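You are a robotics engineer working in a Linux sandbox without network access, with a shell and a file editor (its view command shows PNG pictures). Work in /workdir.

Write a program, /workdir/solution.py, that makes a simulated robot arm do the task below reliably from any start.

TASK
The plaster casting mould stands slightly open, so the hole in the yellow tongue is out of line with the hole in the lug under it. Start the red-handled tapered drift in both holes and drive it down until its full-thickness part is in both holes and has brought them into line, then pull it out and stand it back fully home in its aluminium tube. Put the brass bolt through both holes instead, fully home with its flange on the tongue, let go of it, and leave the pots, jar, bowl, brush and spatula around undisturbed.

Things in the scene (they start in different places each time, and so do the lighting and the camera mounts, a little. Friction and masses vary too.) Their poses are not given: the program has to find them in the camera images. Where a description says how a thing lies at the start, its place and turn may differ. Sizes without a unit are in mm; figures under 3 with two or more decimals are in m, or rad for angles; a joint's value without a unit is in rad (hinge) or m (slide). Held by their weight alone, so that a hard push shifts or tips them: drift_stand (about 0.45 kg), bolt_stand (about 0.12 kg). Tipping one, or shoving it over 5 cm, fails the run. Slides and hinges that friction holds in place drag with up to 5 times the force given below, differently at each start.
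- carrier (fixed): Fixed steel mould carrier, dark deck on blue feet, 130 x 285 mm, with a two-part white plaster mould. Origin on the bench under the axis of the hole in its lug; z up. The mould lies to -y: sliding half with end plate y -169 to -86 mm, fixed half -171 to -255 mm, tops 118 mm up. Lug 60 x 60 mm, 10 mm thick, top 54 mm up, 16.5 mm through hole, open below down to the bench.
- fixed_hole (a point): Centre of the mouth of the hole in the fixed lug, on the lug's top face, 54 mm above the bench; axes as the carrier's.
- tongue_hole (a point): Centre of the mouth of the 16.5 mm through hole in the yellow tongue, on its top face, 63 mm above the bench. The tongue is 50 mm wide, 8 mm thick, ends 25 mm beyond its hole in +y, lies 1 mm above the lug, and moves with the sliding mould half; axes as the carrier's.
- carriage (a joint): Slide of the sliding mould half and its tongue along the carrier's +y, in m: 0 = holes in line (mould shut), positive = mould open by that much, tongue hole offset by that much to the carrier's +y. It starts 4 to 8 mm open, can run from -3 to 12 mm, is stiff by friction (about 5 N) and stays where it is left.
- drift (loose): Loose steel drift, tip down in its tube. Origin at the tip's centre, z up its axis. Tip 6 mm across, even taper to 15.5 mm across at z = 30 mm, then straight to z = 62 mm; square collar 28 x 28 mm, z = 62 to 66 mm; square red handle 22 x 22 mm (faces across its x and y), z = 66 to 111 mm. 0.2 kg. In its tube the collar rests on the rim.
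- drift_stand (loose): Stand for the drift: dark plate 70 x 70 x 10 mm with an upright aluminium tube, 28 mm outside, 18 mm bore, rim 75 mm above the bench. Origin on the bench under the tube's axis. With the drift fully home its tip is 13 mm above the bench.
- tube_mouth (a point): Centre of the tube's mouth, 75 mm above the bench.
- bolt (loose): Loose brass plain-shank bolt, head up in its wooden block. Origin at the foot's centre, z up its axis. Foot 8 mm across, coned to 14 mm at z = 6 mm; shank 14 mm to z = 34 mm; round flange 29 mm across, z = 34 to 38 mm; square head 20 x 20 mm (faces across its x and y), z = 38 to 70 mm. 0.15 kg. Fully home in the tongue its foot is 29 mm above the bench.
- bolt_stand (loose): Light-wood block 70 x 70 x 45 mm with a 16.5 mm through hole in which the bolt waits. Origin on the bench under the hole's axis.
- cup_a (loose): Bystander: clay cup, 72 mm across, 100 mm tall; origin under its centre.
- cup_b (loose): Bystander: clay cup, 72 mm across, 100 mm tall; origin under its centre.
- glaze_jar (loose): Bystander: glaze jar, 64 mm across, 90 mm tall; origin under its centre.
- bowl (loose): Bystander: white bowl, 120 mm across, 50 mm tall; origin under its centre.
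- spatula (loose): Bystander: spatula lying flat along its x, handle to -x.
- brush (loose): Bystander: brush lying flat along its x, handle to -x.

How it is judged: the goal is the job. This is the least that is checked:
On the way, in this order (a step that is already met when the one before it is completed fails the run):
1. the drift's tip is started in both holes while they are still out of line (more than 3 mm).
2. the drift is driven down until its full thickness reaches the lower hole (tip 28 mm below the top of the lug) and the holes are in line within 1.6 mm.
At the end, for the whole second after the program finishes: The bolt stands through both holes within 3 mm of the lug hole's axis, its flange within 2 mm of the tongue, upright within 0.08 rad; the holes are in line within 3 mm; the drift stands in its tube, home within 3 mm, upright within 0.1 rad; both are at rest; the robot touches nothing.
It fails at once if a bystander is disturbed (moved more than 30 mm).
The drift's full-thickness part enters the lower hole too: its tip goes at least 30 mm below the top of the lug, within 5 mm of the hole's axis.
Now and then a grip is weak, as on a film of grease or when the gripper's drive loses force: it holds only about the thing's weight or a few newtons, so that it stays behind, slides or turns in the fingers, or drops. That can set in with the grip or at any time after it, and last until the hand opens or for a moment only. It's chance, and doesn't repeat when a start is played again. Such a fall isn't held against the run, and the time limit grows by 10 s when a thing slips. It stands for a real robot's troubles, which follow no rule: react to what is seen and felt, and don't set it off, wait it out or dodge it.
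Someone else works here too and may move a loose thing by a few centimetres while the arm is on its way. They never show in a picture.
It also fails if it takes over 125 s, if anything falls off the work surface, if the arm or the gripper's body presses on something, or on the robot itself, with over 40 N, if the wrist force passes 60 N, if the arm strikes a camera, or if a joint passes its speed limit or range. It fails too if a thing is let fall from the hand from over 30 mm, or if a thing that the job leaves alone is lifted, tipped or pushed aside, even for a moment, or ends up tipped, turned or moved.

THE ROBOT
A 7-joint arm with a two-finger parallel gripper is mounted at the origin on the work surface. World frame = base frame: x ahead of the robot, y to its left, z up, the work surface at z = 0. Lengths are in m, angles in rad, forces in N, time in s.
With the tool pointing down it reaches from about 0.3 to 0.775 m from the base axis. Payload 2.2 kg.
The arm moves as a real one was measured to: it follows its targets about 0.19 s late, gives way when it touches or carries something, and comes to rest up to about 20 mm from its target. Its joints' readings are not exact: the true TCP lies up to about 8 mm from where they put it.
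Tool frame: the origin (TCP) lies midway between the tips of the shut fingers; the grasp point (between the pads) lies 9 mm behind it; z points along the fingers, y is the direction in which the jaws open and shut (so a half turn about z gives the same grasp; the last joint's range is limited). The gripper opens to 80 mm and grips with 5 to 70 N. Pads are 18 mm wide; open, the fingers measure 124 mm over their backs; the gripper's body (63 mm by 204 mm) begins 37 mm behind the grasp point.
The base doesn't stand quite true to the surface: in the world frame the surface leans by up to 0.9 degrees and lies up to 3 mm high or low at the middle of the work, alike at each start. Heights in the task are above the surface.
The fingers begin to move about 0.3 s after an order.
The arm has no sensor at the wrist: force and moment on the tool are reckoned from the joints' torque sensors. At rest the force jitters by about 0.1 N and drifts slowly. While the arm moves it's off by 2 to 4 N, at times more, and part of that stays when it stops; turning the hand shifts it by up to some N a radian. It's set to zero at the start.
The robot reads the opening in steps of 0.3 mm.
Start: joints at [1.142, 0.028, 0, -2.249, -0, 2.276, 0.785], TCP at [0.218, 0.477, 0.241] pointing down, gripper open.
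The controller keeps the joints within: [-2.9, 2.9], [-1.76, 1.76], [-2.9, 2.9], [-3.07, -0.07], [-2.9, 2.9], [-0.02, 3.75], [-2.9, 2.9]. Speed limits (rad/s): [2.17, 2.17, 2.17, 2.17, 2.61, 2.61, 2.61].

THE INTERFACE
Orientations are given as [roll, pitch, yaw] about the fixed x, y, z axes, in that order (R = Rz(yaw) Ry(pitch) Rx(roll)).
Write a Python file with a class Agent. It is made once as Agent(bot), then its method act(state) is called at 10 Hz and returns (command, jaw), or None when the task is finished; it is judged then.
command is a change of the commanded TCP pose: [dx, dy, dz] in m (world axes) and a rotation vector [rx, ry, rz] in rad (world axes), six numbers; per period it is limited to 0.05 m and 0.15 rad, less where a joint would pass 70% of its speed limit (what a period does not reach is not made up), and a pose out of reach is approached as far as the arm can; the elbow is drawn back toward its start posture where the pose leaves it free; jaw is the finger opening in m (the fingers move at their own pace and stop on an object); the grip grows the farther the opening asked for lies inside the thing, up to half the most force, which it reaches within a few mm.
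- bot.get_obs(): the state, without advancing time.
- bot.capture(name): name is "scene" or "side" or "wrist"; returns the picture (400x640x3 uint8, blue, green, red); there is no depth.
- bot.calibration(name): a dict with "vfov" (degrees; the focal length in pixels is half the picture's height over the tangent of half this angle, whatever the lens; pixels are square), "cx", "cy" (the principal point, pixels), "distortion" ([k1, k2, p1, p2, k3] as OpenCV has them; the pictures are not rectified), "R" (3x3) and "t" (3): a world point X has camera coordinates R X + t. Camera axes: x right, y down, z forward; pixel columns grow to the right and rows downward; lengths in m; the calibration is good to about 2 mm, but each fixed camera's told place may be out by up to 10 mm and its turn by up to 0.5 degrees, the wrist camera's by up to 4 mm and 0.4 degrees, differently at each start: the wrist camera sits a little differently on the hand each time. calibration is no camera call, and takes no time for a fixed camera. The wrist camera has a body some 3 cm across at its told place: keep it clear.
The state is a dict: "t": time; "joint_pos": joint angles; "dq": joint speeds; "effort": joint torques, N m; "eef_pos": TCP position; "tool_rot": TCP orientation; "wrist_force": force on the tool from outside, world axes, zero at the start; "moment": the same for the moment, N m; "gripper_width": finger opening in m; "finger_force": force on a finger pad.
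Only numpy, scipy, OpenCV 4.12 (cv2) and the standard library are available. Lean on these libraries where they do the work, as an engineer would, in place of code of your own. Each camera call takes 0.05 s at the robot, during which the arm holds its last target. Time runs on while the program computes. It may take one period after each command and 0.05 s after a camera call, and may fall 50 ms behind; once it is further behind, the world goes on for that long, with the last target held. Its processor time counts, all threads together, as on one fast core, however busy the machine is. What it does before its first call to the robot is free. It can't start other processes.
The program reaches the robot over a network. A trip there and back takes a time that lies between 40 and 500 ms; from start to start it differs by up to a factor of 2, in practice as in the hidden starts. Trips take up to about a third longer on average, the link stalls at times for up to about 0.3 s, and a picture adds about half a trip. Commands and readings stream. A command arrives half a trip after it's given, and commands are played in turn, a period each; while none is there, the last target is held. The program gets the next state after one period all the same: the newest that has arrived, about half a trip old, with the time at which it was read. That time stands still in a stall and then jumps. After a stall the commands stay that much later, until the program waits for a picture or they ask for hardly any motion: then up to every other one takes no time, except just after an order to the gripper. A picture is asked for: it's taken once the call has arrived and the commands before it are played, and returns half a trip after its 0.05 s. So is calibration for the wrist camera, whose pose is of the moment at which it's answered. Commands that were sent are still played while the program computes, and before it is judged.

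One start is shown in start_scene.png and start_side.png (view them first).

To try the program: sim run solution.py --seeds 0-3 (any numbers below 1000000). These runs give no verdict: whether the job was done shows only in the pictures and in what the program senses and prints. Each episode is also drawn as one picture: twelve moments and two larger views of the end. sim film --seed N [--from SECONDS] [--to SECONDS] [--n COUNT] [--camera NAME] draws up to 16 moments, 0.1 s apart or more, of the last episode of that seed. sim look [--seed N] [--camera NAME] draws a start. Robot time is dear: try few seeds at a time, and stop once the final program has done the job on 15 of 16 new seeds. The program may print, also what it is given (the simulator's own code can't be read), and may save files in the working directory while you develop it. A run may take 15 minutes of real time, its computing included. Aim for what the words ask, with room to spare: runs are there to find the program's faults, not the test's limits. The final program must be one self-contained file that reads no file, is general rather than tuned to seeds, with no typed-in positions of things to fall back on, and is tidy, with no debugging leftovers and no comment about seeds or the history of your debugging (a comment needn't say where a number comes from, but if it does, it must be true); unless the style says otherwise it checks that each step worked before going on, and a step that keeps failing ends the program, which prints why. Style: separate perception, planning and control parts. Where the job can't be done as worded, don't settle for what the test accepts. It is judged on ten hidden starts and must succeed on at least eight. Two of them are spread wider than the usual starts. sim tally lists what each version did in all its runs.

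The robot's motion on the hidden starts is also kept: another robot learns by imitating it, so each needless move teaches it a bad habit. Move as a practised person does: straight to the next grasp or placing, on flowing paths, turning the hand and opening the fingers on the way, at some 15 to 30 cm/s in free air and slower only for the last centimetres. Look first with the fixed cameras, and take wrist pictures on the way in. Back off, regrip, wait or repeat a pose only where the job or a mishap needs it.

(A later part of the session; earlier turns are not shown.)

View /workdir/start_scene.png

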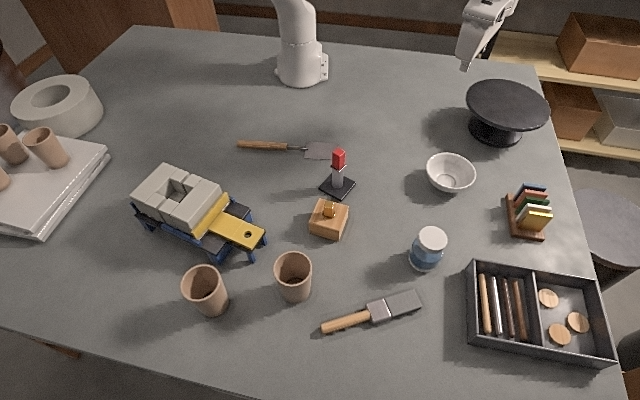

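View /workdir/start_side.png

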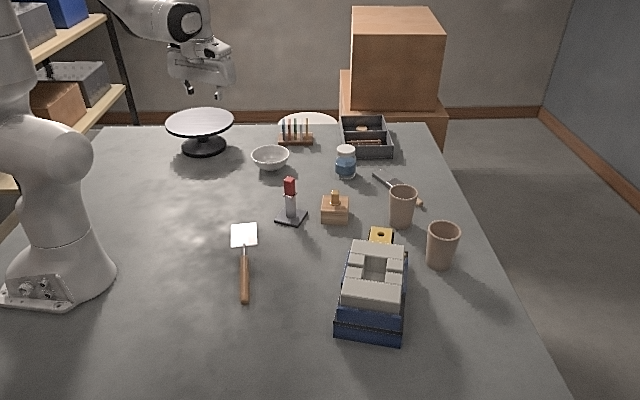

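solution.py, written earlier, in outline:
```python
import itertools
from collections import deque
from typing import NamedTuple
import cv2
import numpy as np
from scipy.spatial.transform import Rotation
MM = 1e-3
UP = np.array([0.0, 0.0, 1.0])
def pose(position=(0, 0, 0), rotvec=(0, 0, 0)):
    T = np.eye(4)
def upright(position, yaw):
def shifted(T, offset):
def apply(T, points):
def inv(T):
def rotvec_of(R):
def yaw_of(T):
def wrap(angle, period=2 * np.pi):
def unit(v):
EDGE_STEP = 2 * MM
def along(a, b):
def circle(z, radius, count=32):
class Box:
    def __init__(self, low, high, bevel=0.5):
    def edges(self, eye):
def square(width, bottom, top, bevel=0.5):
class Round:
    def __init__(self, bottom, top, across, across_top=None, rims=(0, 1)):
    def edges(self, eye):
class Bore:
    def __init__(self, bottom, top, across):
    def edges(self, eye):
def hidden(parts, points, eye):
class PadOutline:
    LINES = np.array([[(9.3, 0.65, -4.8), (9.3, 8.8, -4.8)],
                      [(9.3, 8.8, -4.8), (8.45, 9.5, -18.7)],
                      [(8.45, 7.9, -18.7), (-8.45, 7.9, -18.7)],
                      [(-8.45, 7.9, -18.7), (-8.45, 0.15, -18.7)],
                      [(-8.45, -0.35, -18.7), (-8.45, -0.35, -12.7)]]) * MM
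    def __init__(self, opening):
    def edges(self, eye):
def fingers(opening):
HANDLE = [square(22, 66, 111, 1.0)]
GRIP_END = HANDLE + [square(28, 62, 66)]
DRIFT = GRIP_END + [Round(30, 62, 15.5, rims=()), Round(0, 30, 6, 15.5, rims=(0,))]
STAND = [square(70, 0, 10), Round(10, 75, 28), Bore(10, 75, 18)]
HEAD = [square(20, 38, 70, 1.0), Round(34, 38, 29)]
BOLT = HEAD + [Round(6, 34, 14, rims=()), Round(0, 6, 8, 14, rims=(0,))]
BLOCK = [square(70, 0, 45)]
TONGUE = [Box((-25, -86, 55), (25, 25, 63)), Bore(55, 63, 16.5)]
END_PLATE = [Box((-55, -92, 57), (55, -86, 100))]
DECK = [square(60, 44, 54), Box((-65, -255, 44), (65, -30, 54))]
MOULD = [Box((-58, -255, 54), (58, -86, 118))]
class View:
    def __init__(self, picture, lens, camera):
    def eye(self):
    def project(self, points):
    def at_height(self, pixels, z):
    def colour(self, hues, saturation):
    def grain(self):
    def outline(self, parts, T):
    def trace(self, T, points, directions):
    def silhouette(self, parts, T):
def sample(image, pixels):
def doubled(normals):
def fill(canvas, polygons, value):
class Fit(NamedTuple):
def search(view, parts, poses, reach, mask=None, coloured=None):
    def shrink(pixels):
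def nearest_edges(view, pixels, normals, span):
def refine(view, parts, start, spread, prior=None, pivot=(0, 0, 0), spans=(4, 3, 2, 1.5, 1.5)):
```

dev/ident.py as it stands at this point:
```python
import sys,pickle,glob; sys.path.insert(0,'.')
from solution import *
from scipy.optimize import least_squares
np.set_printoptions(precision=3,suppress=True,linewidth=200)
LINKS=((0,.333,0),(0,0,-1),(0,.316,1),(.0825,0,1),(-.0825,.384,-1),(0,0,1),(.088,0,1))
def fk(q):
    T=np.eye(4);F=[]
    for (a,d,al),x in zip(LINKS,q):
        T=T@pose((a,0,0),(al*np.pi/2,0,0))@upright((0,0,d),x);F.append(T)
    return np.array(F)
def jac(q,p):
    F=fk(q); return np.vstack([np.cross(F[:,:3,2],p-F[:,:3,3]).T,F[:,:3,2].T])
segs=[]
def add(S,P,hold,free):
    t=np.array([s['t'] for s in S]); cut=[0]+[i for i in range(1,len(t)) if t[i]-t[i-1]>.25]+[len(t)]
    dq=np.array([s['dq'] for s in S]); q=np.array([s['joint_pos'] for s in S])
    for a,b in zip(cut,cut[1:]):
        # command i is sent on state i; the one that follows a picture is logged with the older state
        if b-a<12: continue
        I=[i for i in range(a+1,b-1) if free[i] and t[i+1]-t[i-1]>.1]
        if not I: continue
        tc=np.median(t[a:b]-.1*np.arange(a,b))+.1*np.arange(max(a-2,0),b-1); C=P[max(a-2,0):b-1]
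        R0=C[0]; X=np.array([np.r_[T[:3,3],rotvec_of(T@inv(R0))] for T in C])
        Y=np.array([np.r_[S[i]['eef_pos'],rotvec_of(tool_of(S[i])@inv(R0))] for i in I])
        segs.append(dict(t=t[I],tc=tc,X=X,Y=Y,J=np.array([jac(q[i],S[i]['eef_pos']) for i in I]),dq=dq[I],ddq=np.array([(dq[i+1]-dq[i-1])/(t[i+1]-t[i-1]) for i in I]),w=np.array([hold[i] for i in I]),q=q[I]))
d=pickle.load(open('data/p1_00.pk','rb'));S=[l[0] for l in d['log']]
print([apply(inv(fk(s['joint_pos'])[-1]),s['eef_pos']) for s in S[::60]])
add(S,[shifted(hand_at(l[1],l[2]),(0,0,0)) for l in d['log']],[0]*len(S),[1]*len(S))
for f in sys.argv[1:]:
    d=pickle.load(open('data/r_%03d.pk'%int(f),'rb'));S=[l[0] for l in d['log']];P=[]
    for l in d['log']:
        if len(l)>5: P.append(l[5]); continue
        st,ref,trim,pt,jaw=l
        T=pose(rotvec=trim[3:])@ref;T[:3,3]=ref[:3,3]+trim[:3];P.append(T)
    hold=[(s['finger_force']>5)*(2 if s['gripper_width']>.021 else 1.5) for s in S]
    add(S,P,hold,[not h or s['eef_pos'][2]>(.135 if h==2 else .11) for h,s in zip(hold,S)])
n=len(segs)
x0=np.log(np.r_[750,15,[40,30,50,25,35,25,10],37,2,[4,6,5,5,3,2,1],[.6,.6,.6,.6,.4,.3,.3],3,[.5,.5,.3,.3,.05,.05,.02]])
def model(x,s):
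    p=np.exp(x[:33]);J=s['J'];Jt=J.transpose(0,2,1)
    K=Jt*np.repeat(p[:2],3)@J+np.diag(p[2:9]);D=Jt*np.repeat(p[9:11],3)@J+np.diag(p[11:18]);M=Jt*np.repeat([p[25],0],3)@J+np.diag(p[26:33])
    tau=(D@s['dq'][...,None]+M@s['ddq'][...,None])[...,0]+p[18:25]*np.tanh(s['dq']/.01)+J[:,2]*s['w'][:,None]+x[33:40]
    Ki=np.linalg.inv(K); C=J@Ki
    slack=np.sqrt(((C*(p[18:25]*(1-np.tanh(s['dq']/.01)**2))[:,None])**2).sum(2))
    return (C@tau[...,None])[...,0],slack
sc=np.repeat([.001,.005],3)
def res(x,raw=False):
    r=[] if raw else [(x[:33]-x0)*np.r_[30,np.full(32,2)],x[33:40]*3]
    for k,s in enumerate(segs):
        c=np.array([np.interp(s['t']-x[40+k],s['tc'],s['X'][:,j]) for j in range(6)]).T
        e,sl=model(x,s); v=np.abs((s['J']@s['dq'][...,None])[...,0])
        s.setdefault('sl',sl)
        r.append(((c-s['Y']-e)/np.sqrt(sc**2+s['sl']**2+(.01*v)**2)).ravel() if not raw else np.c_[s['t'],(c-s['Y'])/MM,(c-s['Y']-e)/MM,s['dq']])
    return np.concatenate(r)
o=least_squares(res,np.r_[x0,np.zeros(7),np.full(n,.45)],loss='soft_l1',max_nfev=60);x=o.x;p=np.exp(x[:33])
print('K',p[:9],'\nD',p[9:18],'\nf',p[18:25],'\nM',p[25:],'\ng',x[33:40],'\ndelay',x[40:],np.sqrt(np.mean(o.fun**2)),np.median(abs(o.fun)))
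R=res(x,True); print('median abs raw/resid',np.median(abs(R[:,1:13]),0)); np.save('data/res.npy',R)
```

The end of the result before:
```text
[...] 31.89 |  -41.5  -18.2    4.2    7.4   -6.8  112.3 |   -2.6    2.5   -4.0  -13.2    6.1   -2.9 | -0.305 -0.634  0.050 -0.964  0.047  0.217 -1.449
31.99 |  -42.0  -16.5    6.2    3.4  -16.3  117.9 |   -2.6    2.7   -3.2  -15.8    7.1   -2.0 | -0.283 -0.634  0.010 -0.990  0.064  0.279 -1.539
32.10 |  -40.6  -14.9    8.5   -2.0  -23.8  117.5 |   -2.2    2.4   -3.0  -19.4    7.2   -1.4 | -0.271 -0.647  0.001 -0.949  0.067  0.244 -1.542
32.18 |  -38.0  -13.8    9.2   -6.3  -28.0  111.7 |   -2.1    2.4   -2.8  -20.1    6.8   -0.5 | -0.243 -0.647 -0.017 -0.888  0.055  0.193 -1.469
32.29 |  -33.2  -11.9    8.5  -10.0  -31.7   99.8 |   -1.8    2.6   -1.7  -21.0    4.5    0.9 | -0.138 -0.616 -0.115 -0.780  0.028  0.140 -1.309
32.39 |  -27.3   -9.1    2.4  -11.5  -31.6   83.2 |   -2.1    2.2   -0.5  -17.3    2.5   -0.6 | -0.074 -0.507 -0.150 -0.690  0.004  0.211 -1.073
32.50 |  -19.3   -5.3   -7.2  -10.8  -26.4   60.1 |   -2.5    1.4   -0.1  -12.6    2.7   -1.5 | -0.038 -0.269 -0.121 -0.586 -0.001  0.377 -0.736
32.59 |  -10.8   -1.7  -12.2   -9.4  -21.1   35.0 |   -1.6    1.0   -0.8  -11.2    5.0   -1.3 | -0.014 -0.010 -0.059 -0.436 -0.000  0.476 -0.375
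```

```bash
cd /workdir; cat > dev/probe2.py <<'E'
import pickle,glob
import numpy as np
S={}
exec(compile(open('/workdir/solution.py').read(),'solution.py','exec'),S)
class Agent:
    def __init__(s,bot): s.g=None; s.log=[]
    def act(s,st):
        if s.g is None: s.arm=S['Arm'](st,.3); s.g=s.run()
        s.arm.state=st; r=next(s.g,None); a=s.arm
        s.log.append((st,a.reference,a.trim,a.point,a.jaw,a.sent))
        if r is None: pickle.dump(dict(log=s.log),open('/workdir/data/cal_%d.pk'%len(glob.glob('/workdir/data/cal_*')),'wb'))
        return r
    def run(s):
        a=s.arm; H=S['hand_at']
        for p,yaw in (((.55,.3),.6),((.65,.1),1.5),((.42,.1),0)):
            yield from a.follow(S['path'](a.reference,H((*p,.21),yaw))); yield from a.wait(5)
            for dz,v in ((-.07,.03),(.07,.06),(-.07,.09),(.09,.15)):
                n=int(abs(dz)/v*10); T=a.reference
                for i in range(1,n+1): yield from a.step(S['shifted'](T,(0,0,dz*i/n)))
                yield from a.wait(5)
        yield from a.wait(6)
E
sim run dev/probe2.py --seeds 20-21; cat > dev/id2.py <<'E'
import sys,pickle,glob; sys.path.insert(0,'.')
from solution import *
exec(open('dev/ident.py').read().split('segs=[]')[0].split("linewidth=200)")[1])
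for k in (0,1):
  L=pickle.load(open('data/cal_%d.pk'%k,'rb'))['log']; t=np.array([l[0]['t'] for l in L]); print(np.round(np.diff(t).max(),2))
  for i,l in list(enumerate(L))[5:110 if k==0 else 0]:
    s=l[0]; T=tool_of(s); J=jac(s['joint_pos'],s['eef_pos']); C=L[i-int(sys.argv[1])][5]
    e=np.r_[(C-T)[:3,3],rotvec_of(C@inv(T))]
    print('%5.2f'%s['t'],'%6.1f'%(l[5][2,3]/MM),'%6.1f'%(T[2,3]/MM),'|',' '.join('%6.1f'%x for x in e/MM),'|',' '.join('%6.1f'%x for x in np.linalg.pinv(J)@e/MM),'|',' '.join('%6.3f'%x for x in s['dq']),'| %.3f'%s['joint_pos'][2])
E
python3 dev/id2.py 4
```

```text
seed 20: ran (28.57 s)
  peaks (forces smoothed over 0.04 s; joint_speed as a share of its limit): {'wrist_N': 1.41, 'joint_speed': 0.63}
seed 21: ran (28.55 s)
  peaks (forces smoothed over 0.04 s; joint_speed as a share of its limit): {'wrist_N': 1.4, 'joint_speed': 0.63}
seed 20 drawn, picture: /workdir/pics/film_21_20.png
seed 21 drawn, picture: /workdir/pics/film_21_21.png
2 run
0.12
 0.33  230.8  237.3 |   10.4   -5.6   -0.9    0.2   -0.1  -17.0 |  -11.4   -0.8  -11.1   -3.6    0.4    3.0   -5.8 |  0.000 -0.001 -0.004  0.000  0.001  0.001 -0.001 | 0.000
 0.44  228.8  237.3 |   20.8  -11.2   -1.9    0.4   -0.2  -33.2 |  -22.8   -1.5  -22.3   -7.4    0.9    6.4  -12.5 | -0.017 -0.000 -0.057 -0.001 -0.001  0.001  0.000 | -0.003
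 0.54  226.7  237.3 |   30.8  -17.0   -3.2    0.8   -0.2  -46.7 |  -34.0   -1.2  -33.1  -11.0    1.6   10.6  -21.4 | -0.083  0.002 -0.101 -0.001 -0.001 -0.001 -0.001 | -0.011
 0.64  224.6  237.0 |   38.7  -21.6   -4.5    1.9   -0.4  -54.7 |  -43.0    1.1  -41.6  -12.1    2.4   15.0  -31.5 | -0.153  0.010 -0.144  0.001 -0.001 -0.000 -0.035 | -0.024
 0.72  222.4  236.4 |   47.4  -26.2   -5.6    3.6   -0.9  -67.6 |  -52.7    5.8  -50.9   -9.9    3.5   19.3  -38.4 | -0.203  0.021 -0.177  0.000 -0.001  0.000 -0.093 | -0.037
 0.84  220.2  234.7 |   48.8  -25.7   -5.9    6.9   -2.3  -70.5 |  -53.9   15.2  -51.8    0.3    5.6   21.9  -38.8 | -0.255  0.037 -0.208 -0.000 -0.000  0.017 -0.133 | -0.060
 0.94  218.2  232.6 |   52.3  -25.7   -5.9    8.2   -2.2  -77.0 |  -56.9   27.7  -54.2   15.8    9.3   19.8  -40.2 | -0.287  0.056 -0.221  0.001  0.000  0.061 -0.142 | -0.081
 1.03  216.2  230.5 |   57.2  -26.1   -5.9    8.9   -1.3  -85.3 |  -61.2   42.8  -57.5   35.1   14.9   15.3  -43.0 | -0.307  0.091 -0.226  0.049 -0.001  0.050 -0.143 | -0.102
 1.14  214.4  228.4 |   57.2  -23.8   -6.0   10.3    0.7  -85.6 |  -60.1   57.8  -54.4   54.5   23.5   10.1  -43.9 | -0.323  0.149 -0.218  0.138 -0.000  0.021 -0.136 | -0.126
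 1.23  212.9  227.1 |   62.0  -25.1   -6.9   12.2    2.6  -94.2 |  -65.1   73.2  -56.5   72.4   33.1    6.8  -48.4 | -0.334  0.197 -0.205  0.206  0.017  0.001 -0.132 | -0.144
 1.34  211.6  225.3 |   57.3  -21.4   -7.1   12.2    4.4  -86.1 |  -59.8   82.4  -47.2   85.4   40.2    0.4  -45.9 | -0.342  0.256 -0.182  0.277  0.081 -0.000 -0.148 | -0.166
 1.44  210.7  223.4 |   55.4  -20.1   -7.2   10.5    5.8  -82.4 |  -58.1   89.9  -41.3   97.4   44.3   -7.6  -43.7 | -0.344  0.298 -0.154  0.326  0.104  0.002 -0.140 | -0.183
 1.54  210.1  221.3 |   51.9  -18.2   -6.9    8.3    8.3  -76.2 |  -55.3   93.3  -34.2  105.9   46.4  -17.4  -40.2 | -0.340  0.327 -0.122  0.362  0.115  0.002 -0.122 | -0.197
 1.64  210.0  219.0 |   46.8  -15.9   -6.1    6.0   11.9  -67.9 |  -51.3   92.0  -26.6  110.1   46.5  -28.0  -35.8 | -0.327  0.341 -0.088  0.383  0.113 -0.000 -0.097 | -0.208
 1.74  210.0  216.6 |   40.1  -13.1   -4.9    3.9   16.6  -57.4 |  -46.0   85.7  -18.9  108.7   44.3  -38.4  -30.9 | -0.308  0.337 -0.054  0.385  0.102  0.000 -0.069 | -0.215
 1.84  210.0  214.1 |   31.8   -9.8   -3.4    2.1   22.0  -44.9 |  -39.0   74.4  -11.5  100.9   40.0  -47.4  -25.9 | -0.278  0.314 -0.020  0.364  0.084 -0.001 -0.043 | -0.219
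 1.94  210.0  211.8 |   22.4   -5.7   -1.7    1.7   25.3  -30.2 |  -30.0   58.0   -4.6   85.4   33.9  -50.9  -21.2 | -0.232  0.272  0.001  0.330  0.058 -0.051 -0.018 | -0.219
 2.04  210.0  209.9 |   11.7   -0.6    0.1    3.0   26.4  -13.4 |  -19.2   37.4    2.1   61.7   27.1  -47.4  -17.5 | -0.165  0.212  0.000  0.266  0.032 -0.061 -0.002 | -0.219
 2.14  210.0  208.6 |    3.3    3.1    1.4    5.1   27.2   -1.2 |  -11.0   19.9    6.9   40.4   22.9  -42.6  -15.5 | -0.090  0.135  0.000  0.172  0.004 -0.041 -0.001 | -0.219
 2.24  207.0  207.8 |   -0.8    4.4    2.2    6.5   27.5    3.2 |   -7.3   10.0    8.8   28.2   21.2  -39.6  -14.3 | -0.055  0.063  0.040  0.081 -0.000 -0.019  0.000 | -0.218
 2.34  203.9  207.5 |   -1.7    3.3    2.5    5.4   26.8    2.6 |   -6.6    6.2    7.7   23.1   18.9  -38.2  -12.8 | -0.049  0.013  0.072  0.024  0.000 -0.008 -0.000 | -0.212
 2.44  200.9  207.6 |   -1.2    1.7    2.4    3.1   25.8    0.6 |   -6.7    5.6    5.8   21.6   16.3  -37.5  -11.1 | -0.052 -0.000  0.075  0.011 -0.000 -0.004  0.000 | -0.204
 2.53  197.8  207.7 |   -0.9    0.7    2.3    1.0   24.9   -0.7 |   -6.5    5.3    4.4   20.8   13.9  -37.2   -9.5 | -0.061  0.001  0.071  0.007  0.001 -0.001 -0.001 | -0.198
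 2.64  194.8  207.6 |   -0.8    0.2   -0.7   -1.3   23.7   -0.9 |   -5.9    9.2    3.7   18.1   12.1  -30.6   -8.2 | -0.067  0.000  0.068  0.004 -0.001 -0.001  0.001 | -0.190
 2.73  191.7  207.4 |   -0.8    0.2   -3.5   -2.8   22.5   -0.6 |   -5.3   13.1    3.6   15.8   10.8  -24.1   -7.3 | -0.069  0.003  0.070  0.001  0.000  0.001 -0.000 | -0.184
 2.84  188.7  206.4 |   -0.6    0.2   -5.5   -4.3   19.8   -0.1 |   -4.2   15.8    3.1   13.6    8.5  -17.6   -5.7 | -0.068  0.021  0.069  0.001 -0.000 -0.001 -0.001 | -0.176
 2.94  185.7  204.3 |   -0.1    0.3   -6.5   -4.3   16.1    0.1 |   -3.3   16.9    2.6   11.5    6.8  -11.1   -4.6 | -0.064  0.036  0.066 -0.000 -0.000  0.000  0.000 | -0.169
 3.04  182.6  201.5 |    0.5    0.5   -6.7   -3.6   11.3    0.1 |   -2.6   16.8    2.1    9.5    5.1   -4.6   -3.5 | -0.058  0.047  0.063  0.001  0.001 -0.000  0.001 | -0.163
 3.13  179.6  198.6 |    1.1    0.6   -6.9   -2.5    6.7    0.1 |   -2.1   16.7    1.6    7.6    3.8    1.8   -2.7 | -0.056  0.048  0.061  0.001 -0.001 -0.001 -0.001 | -0.157
 3.23  176.5  195.5 |    1.8    0.8   -6.8   -1.3    1.6    0.1 |   -1.4   16.2    1.1    5.7    2.4    8.2   -1.8 | -0.055  0.045  0.058 -0.000 -0.000 -0.001  0.000 | -0.151
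 3.34  173.5  192.3 |    2.5    1.0   -6.7   -0.3   -3.6    0.2 |   -0.7   15.6    0.5    4.0    0.8   14.6   -0.8 | -0.053  0.043  0.055  0.002  0.001  0.000 -0.000 | -0.145
 3.43  170.4  189.9 |    2.9    1.0   -7.2    0.2   -7.0    0.3 |   -0.1   16.1    0.1    2.2   -0.3   20.0   -0.0 | -0.051  0.045  0.054 -0.001  0.000  0.025 -0.000 | -0.140
 3.54  167.4  186.9 |    2.8    0.9   -7.4   -0.4   -8.6    0.4 |    0.6   15.4   -0.4    0.6   -1.8   22.2    0.9 | -0.049  0.048  0.052  0.002 -0.000  0.046  0.000 | -0.135
 3.63  164.3  184.3 |    2.5    0.7   -7.8   -1.0   -9.1    0.4 |    1.1   15.3   -0.7   -1.0   -2.7   23.8    1.6 | -0.048  0.052  0.050  0.002 -0.005  0.053 -0.001 | -0.130
 3.73  161.3  181.4 |    2.2    0.5   -7.9   -1.3   -9.3   -0.1 |    1.5   14.4   -1.0   -2.5   -3.2   24.5    2.5 | -0.045  0.054  0.048 -0.002 -0.011  0.056 -0.001 | -0.125
 3.84  158.3  178.1 |    1.8    0.3   -7.6   -1.3   -9.4   -0.8 |    1.8   13.1   -1.2   -3.9   -3.4   24.6    3.5 | -0.044  0.054  0.047 -0.000 -0.011  0.056 -0.000 | -0.120
 3.94  155.2  175.0 |    1.5    0.2   -7.6   -1.3   -9.5   -1.6 |    2.1   12.3   -1.4   -5.2   -3.5   25.2    4.3 | -0.042  0.054  0.044  0.001 -0.013  0.056 -0.001 | -0.115
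 4.04  152.2  172.0 |    1.2    0.1   -7.7   -1.2   -9.5   -2.3 |    2.4   11.6   -1.6   -6.5   -3.5   25.8    5.1 | -0.041  0.055  0.043 -0.001 -0.012  0.055  0.000 | -0.111
 4.14  149.1  169.1 |    0.9   -0.0   -7.7   -1.2   -9.5   -3.0 |    2.6   10.9   -1.8   -7.7   -3.6   26.4    5.9 | -0.038  0.054  0.040  0.000 -0.011  0.055 -0.001 | -0.107
 4.24  146.1  166.1 |    0.6   -0.2   -7.8   -1.3   -9.4   -3.7 |    2.9   10.4   -2.0   -8.8   -3.6   26.9    6.7 | -0.037  0.053  0.038  0.001 -0.012  0.056 -0.000 | -0.103
 4.34  143.0  163.1 |    0.3   -0.2   -7.9   -1.2   -9.4   -4.3 |    3.1    9.9   -2.1   -9.9   -3.6   27.5    7.4 | -0.035  0.053  0.037 -0.000 -0.012  0.055 -0.001 | -0.099
 4.44  140.0  160.1 |    0.1   -0.3   -8.0   -1.3   -9.4   -5.0 |    3.3    9.4   -2.3  -10.8   -3.6   27.9    8.1 | -0.032  0.054  0.036 -0.001 -0.012  0.057  0.000 | -0.095
 4.54  140.0  157.1 |   -0.2   -0.4   -8.0   -1.3   -9.4   -5.6 |    3.6    9.0   -2.4  -11.7   -3.6   28.3    8.8 | -0.033  0.054  0.035 -0.000 -0.011  0.056 -0.000 | -0.092
 4.64  140.0  154.1 |   -0.4   -0.5   -8.0   -1.3   -9.4   -6.2 |    3.8    8.5   -2.6  -12.5   -3.5   28.8    9.5 | -0.031  0.053  0.033 -0.000 -0.011  0.056  0.001 | -0.089
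 4.74  140.0  151.1 |   -0.6   -0.6   -8.1   -1.2   -9.3   -6.8 |    4.0    8.2   -2.8  -13.3   -3.5   29.1   10.1 | -0.029  0.054  0.032 -0.000 -0.010  0.056 -0.000 | -0.085
 4.84  140.0  148.1 |   -0.8   -0.6   -8.1   -1.2   -9.4   -7.3 |    4.2    7.8   -2.9  -14.0   -3.5   29.4   10.7 | -0.028  0.055  0.029  0.001 -0.009  0.055  0.000 | -0.082
 4.92  140.0  145.6 |   -1.0   -0.7   -5.6   -1.3   -9.3   -7.8 |    4.6    3.3   -3.3  -13.9   -3.9   24.8   11.6 | -0.028  0.055  0.030 -0.000 -0.010  0.056  0.001 | -0.080
 5.04  146.4  142.3 |   -1.1   -0.7   -2.3   -1.0   -9.6   -8.5 |    5.0   -2.6   -3.9  -13.8   -4.4   19.2   12.7 | -0.025  0.040  0.026  0.001 -0.013  0.034 -0.001 | -0.076
 5.14  152.7  140.8 |   -1.1   -0.6   -0.8   -0.7  -10.1   -9.3 |    5.3   -5.4   -4.2  -13.8   -4.6   17.0   13.6 | -0.023  0.015  0.023  0.000 -0.012  0.012 -0.000 | -0.074
 5.23  159.1  140.4 |   -1.1   -0.6   -0.4   -0.7  -10.4   -9.9 |    5.5   -6.0   -4.4  -13.8   -4.7   16.6   14.4 | -0.022 -0.001  0.023  0.002 -0.012  0.001 -0.001 | -0.072
 5.34  165.5  140.4 |   -1.1   -0.6   -0.4   -0.9  -10.3  -10.7 |    5.8   -6.1   -4.6  -13.8   -4.8   16.4   15.3 | -0.020  0.001  0.022  0.001 -0.010  0.004 -0.000 | -0.069
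 5.43  171.8  140.4 |   -1.2   -0.6    6.0   -1.0  -10.3  -11.3 |    6.5  -17.1   -5.4  -12.5   -6.0    4.0   16.8 | -0.020 -0.000  0.020 -0.000 -0.012  0.001 -0.000 | -0.068
 5.54  178.2  140.3 |   -1.1   -0.5   12.4   -1.0  -10.4  -12.1 |    7.1  -28.1   -6.1  -11.1   -7.0   -8.2   18.4 | -0.015  0.001  0.016  0.000 -0.013  0.000 -0.000 | -0.065
 5.64  184.5  140.9 |   -1.3   -0.5   18.2   -1.1   -9.5  -13.0 |    7.5  -38.1   -6.7   -9.7   -7.5  -20.5   19.8 | -0.014 -0.023  0.013 -0.001 -0.015  0.000  0.000 | -0.064
 5.73  190.9  143.4 |   -2.0   -0.9   22.1   -2.8   -5.9  -14.0 |    7.8  -44.8   -7.1   -8.0   -8.1  -32.9   21.1 | -0.013 -0.064  0.014 -0.000 -0.015  0.000 -0.001 | -0.063
 5.83  197.3  148.6 |   -3.3   -1.7   23.3   -6.8    1.3  -15.0 |    8.0  -47.0   -7.5   -5.6   -8.8  -45.6   22.6 | -0.014 -0.098  0.015 -0.001 -0.015 -0.000 -0.000 | -0.061
 5.94  203.6  155.7 |   -4.9   -2.6   22.5  -11.7   10.0  -16.1 |    8.1  -45.5   -7.8   -2.6   -9.5  -57.1   24.1 | -0.015 -0.114  0.015 -0.001 -0.015 -0.054 -0.000 | -0.060
 6.04  210.0  162.4 |   -5.1   -2.8   22.1  -13.7   12.7  -16.9 |    8.2  -43.6   -7.9    0.3  -10.0  -61.4   25.2 | -0.014 -0.119  0.013  0.009 -0.014 -0.112  0.006 | -0.058
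 6.13  210.0  168.7 |   -5.0   -2.8   22.2  -14.4   13.3  -17.2 |    8.1  -42.5   -7.8    2.6  -10.4  -63.4   25.8 | -0.014 -0.115  0.014  0.020 -0.015 -0.128  0.008 | -0.057
 6.24  210.0  176.0 |   -4.9   -2.8   21.3  -14.9   13.3  -17.3 |    8.0  -39.8   -7.6    4.2  -10.7  -62.5   26.1 | -0.013 -0.106  0.012  0.028 -0.014 -0.132  0.009 | -0.056
 6.33  210.0  182.0 |   -4.8   -2.8   21.6  -15.1   13.1  -17.4 |    7.9  -39.5   -7.4    5.6  -11.0  -63.7   26.4 | -0.013 -0.100  0.012  0.034 -0.014 -0.131  0.008 | -0.054
 6.44  210.0  188.9 |   -4.8   -2.8   21.1  -15.3   12.9  -17.5 |    7.7  -37.9   -7.2    6.5  -11.2  -62.8   26.6 | -0.012 -0.092  0.011  0.038 -0.013 -0.132  0.008 | -0.053
 6.54  210.0  195.3 |   -4.8   -2.9   14.7  -15.5   12.6  -17.6 |    7.4  -28.2   -6.6    3.3  -10.6  -49.7   26.1 | -0.012 -0.091  0.012  0.043 -0.013 -0.133  0.007 | -0.052
 6.64  200.0  200.9 |   -4.9   -2.9    9.1  -16.1   13.1  -17.6 |    7.1  -19.6   -6.2    0.7  -10.3  -39.3   25.8 | -0.013 -0.072  0.013  0.015 -0.008 -0.071  0.005 | -0.051
 6.74  190.0  203.9 |   -4.8   -2.9    6.1  -17.0   14.2  -17.6 |    7.0  -14.3   -6.0    0.5  -10.3  -35.1   25.7 | -0.012 -0.029  0.013 -0.001 -0.008 -0.022  0.005 | -0.049
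 6.84  180.0  204.5 |   -4.8   -2.8    5.5  -17.1   14.4  -17.6 |    7.0  -13.2   -5.9    0.6  -10.2  -34.4   25.7 | -0.012  0.002  0.013 -0.000 -0.007 -0.004  0.004 | -0.048
 6.94  170.0  204.5 |   -4.7   -2.8    5.5  -16.8   14.0  -17.6 |    6.9  -13.3   -5.9    0.6  -10.0  -34.0   25.7 | -0.012 -0.001  0.012  0.000 -0.006 -0.005  0.005 | -0.047
 7.04  160.0  204.4 |   -4.7   -2.8   -4.4  -16.7   13.9  -17.7 |    6.6    0.7   -5.4   -6.4   -8.9  -12.8   24.8 | -0.010 -0.001  0.013 -0.000 -0.005  0.001  0.003 | -0.046
 7.14  150.0  204.3 |   -4.6   -2.8  -14.3  -16.7   13.6  -17.6 |    6.4   14.5   -4.9  -13.4   -7.9    8.1   24.0 | -0.013  0.009  0.013 -0.001 -0.002  0.002  0.003 | -0.044
 7.24  140.0  201.8 |   -3.9   -2.4  -21.8  -15.0    9.8  -17.4 |    6.3   25.5   -4.6  -19.1   -7.3   29.0   23.4 | -0.013  0.059  0.012 -0.020 -0.000 -0.002 -0.001 | -0.043
 7.34  140.0  195.1 |   -2.1   -1.3  -25.1   -9.9   -0.0  -17.2 |    6.3   31.5   -4.4  -22.3   -6.5   49.3   22.7 | -0.012  0.119  0.011 -0.029 -0.001  0.031  0.000 | -0.042
 7.44  140.0  185.6 |   -1.2   -0.6  -25.6   -6.3   -6.0  -16.9 |    6.4   33.4   -4.3  -22.7   -5.7   58.5   22.2 | -0.011  0.161  0.012 -0.045 -0.000  0.168 -0.000 | -0.041
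 7.53  140.0  175.5 |   -1.1   -0.4  -25.5   -4.9   -7.7  -16.7 |    6.4   34.3   -4.2  -21.8   -4.9   60.7   21.7 | -0.010  0.180  0.012 -0.042  0.001  0.206 -0.001 | -0.040
 7.63  140.0  164.2 |   -1.1   -0.3  -24.2   -3.7   -8.5  -16.6 |    6.4   33.3   -4.3  -20.1   -4.1   59.2   21.2 | -0.010  0.183  0.013 -0.034  0.001  0.209 -0.001 | -0.038
 7.74  140.0  152.5 |   -1.1   -0.3  -12.5   -2.9   -8.8  -16.6 |    6.8   15.1   -4.9  -15.0   -4.4   36.5   21.6 | -0.009  0.177  0.012 -0.028 -0.000  0.198  0.000 | -0.037
 7.83  155.0  143.9 |   -1.1   -0.3   -3.9   -1.9   -9.8  -16.6 |    7.1    0.7   -5.5  -13.1   -4.7   21.6   21.9 | -0.007  0.139  0.010  0.001  0.001  0.114  0.000 | -0.036
 7.92  170.0  138.9 |   -1.0   -0.2    1.1   -1.0  -11.4  -16.6 |    7.3   -8.3   -5.8  -13.0   -4.9   14.4   22.0 | -0.007  0.060  0.007  0.002 -0.000  0.045 -0.001 | -0.035
 8.03  185.0  137.5 |   -0.9   -0.2    2.5   -0.7  -12.1  -16.6 |    7.5  -10.7   -6.0  -13.1   -5.1   12.7   22.2 | -0.006 -0.004  0.007  0.002  0.000  0.006  0.001 | -0.035
 8.13  200.0  137.6 |   -1.0   -0.3    2.4   -1.3  -11.5  -16.7 |    7.6  -10.7   -6.1  -13.0   -5.4   12.0   22.4 | -0.005  0.001  0.007  0.000  0.000  0.007  0.002 | -0.034
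 8.24  215.0  137.6 |   -1.0   -0.3   17.4   -1.4  -11.4  -16.7 |    8.2  -36.7   -7.0  -10.2   -6.9  -17.1   23.6 | -0.006  0.001  0.007 -0.000 -0.003  0.000  0.002 | -0.033
 8.34  230.0  138.3 |   -1.3   -0.4   31.7   -1.9  -10.3  -16.8 |    8.7  -61.5   -7.8   -7.2   -8.2  -46.0   24.6 | -0.005 -0.033  0.004  0.005 -0.008  0.000  0.004 | -0.033
 8.43  230.0  143.1 |   -2.9   -1.3   41.9   -5.5   -3.0  -17.0 |    8.9  -79.7   -8.3   -4.2   -9.2  -75.4   25.5 | -0.001 -0.117  0.004  0.021 -0.010  0.001  0.006 | -0.032
 8.54  230.0  155.4 |   -5.2   -2.8   44.6  -10.7    6.4  -17.4 |    8.8  -84.5   -8.5   -0.7  -10.3  -94.3   26.3 | -0.004 -0.213  0.003  0.061 -0.009 -0.224  0.007 | -0.032
 8.62  230.0  168.3 |   -5.9   -3.4   46.7  -12.5    8.5  -17.5 |    8.6  -86.1   -8.4    3.4  -11.3 -102.8   26.9 | -0.004 -0.256  0.003  0.081 -0.009 -0.313  0.007 | -0.032
 8.73  230.0  187.2 |   -6.1   -3.8   42.8  -14.2    9.7  -17.7 |    8.1  -76.1   -7.8    8.4  -12.1  -99.6   27.4 | -0.004 -0.267  0.002  0.086 -0.008 -0.340  0.006 | -0.031
 8.84  230.0  205.9 |   -5.9   -3.7   24.1  -15.4   10.2  -17.8 |    7.3  -44.7   -6.6    3.8  -11.6  -64.7   26.8 | -0.004 -0.246  0.002  0.095 -0.009 -0.335  0.007 | -0.031
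 8.94  229.5  220.4 |   -5.5   -3.5    9.6  -17.3   12.3  -17.7 |    6.9  -21.6   -5.8   -1.1  -11.4  -39.4   26.4 | -0.006 -0.181  0.004  0.032 -0.001 -0.168  0.003 | -0.031
 9.04  228.3  227.7 |   -5.0   -3.2    2.3  -19.1   15.0  -17.7 |    6.7   -8.8   -5.4   -1.2  -11.4  -29.6   26.3 | -0.006 -0.065  0.005 -0.001 -0.006 -0.049  0.003 | -0.030
 9.13  226.5  228.9 |   -5.0   -3.1    1.1  -19.3   15.5  -17.7 |    6.6   -6.8   -5.3   -1.2  -11.2  -28.1   26.2 | -0.004  0.004  0.006 -0.001 -0.006 -0.014  0.002 | -0.030
 9.24  224.2  228.7 |   -4.8   -3.0    1.3  -18.5   14.6  -17.8 |    6.5   -6.9   -5.2   -1.2  -10.8  -27.1   26.0 | -0.004  0.001  0.005 -0.000 -0.003 -0.004  0.002 | -0.029
 9.34  221.6  228.6 |   -2.5   -7.5    0.9  -18.5   14.3    2.5 |   -1.7   -6.8   -5.0   -2.2  -10.3  -25.9   -2.7 | -0.004 -0.000  0.004  0.002 -0.002 -0.001  0.001 | -0.029
 9.44  218.9  228.6 |    3.4  -19.3   -0.3  -17.8   14.3   58.0 |  -24.1   -6.4   -3.9   -5.0   -7.8  -23.1  -81.0 | -0.029  0.001  0.009  0.001 -0.033  0.000 -0.000 | -0.028
 9.54  216.3  228.6 |   10.8  -34.4   -2.2  -15.3   15.5  131.1 |  -54.0   -5.4   -1.7   -8.6   -2.6  -18.6 -185.2 | -0.107 -0.001  0.009  0.000 -0.031  0.000 -0.351 | -0.027
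 9.62  213.9  228.5 |   18.5  -50.1   -4.3  -14.8   15.5  198.3 |  -82.6   -2.7   -1.2  -10.6    0.2  -13.8 -282.3 | -0.216  0.007  0.000  0.001  0.001  0.000 -0.798 | -0.027
 9.74  212.0  227.3 |   21.6  -55.8   -5.7  -13.4   14.2  228.0 |  -94.1    4.5   -0.5   -4.1    0.3  -11.3 -322.8 | -0.383  0.026 -0.001  0.000  0.000 -0.000 -1.255 | -0.027
 9.84  210.6  225.1 |   24.1  -57.4   -6.2  -11.2   11.7  251.9 | -100.2   15.5    1.7   10.2   -0.7  -11.2 -350.0 | -0.476  0.044 -0.002 -0.000  0.000  0.000 -1.515 | -0.027
 9.93  210.0  222.6 |   27.8  -59.1   -6.3   -8.9    8.5  278.6 | -107.2   29.1    4.2   29.7   -2.1  -13.0 -380.2 | -0.510  0.057 -0.001  0.006  0.000 -0.000 -1.630 | -0.027
10.04  210.0  219.1 |   26.6  -47.8   -5.1   -6.5    5.5  251.3 |  -91.3   42.5    7.3   52.4   -4.6  -18.3 -332.5 | -0.504  0.109  0.008  0.096 -0.000  0.001 -1.648 | -0.026
10.13  210.0  216.8 |   25.6  -41.8   -4.9   -6.5    5.9  235.4 |  -82.6   50.5    9.6   65.8   -6.1  -23.8 -304.7 | -0.473  0.153  0.025  0.166  0.000  0.001 -1.550 | -0.025
10.24  210.0  214.4 |   20.2  -29.2   -3.8   -7.6    8.3  184.5 |  -60.3   48.8   10.4   67.6   -8.1  -29.5 -229.6 | -0.407  0.183  0.036  0.210  0.001 -0.001 -1.335 | -0.021
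10.34  210.0  212.0 |   13.3  -15.9   -2.0   -8.9   11.2  126.3 |  -35.3   38.8    9.1   58.2  -10.0  -32.9 -146.7 | -0.317  0.182  0.039  0.209 -0.000 -0.000 -1.032 | -0.017
10.44  210.0  209.7 |    5.9   -2.5    0.3   -9.8   13.5   66.9 |   -9.6   22.9    6.3   40.7  -11.3  -33.1  -63.5 | -0.198  0.149  0.029  0.169 -0.001 -0.012 -0.632 | -0.014
10.54  210.0  207.8 |    1.5    4.0    2.2  -10.2   13.7   35.4 |    3.7   10.8    4.0   27.1  -12.0  -31.4  -20.6 | -0.065  0.089  0.017  0.101  0.000 -0.014 -0.238 | -0.012
10.64  207.0  206.9 |   -0.2    4.0    3.1  -10.7   13.5   23.2 |    6.1    4.8    2.0   20.0  -11.9  -30.2   -7.9 |  0.000  0.036  0.033  0.044 -0.001 -0.010 -0.046 | -0.010
10.74  203.9  206.9 |   -0.4    1.2    3.1  -12.5   13.2   18.0 |    4.6    3.2   -0.5   17.5  -12.8  -29.3   -6.0 |  0.000  0.003  0.042  0.013  0.000 -0.009 -0.000 | -0.006
0.12
```

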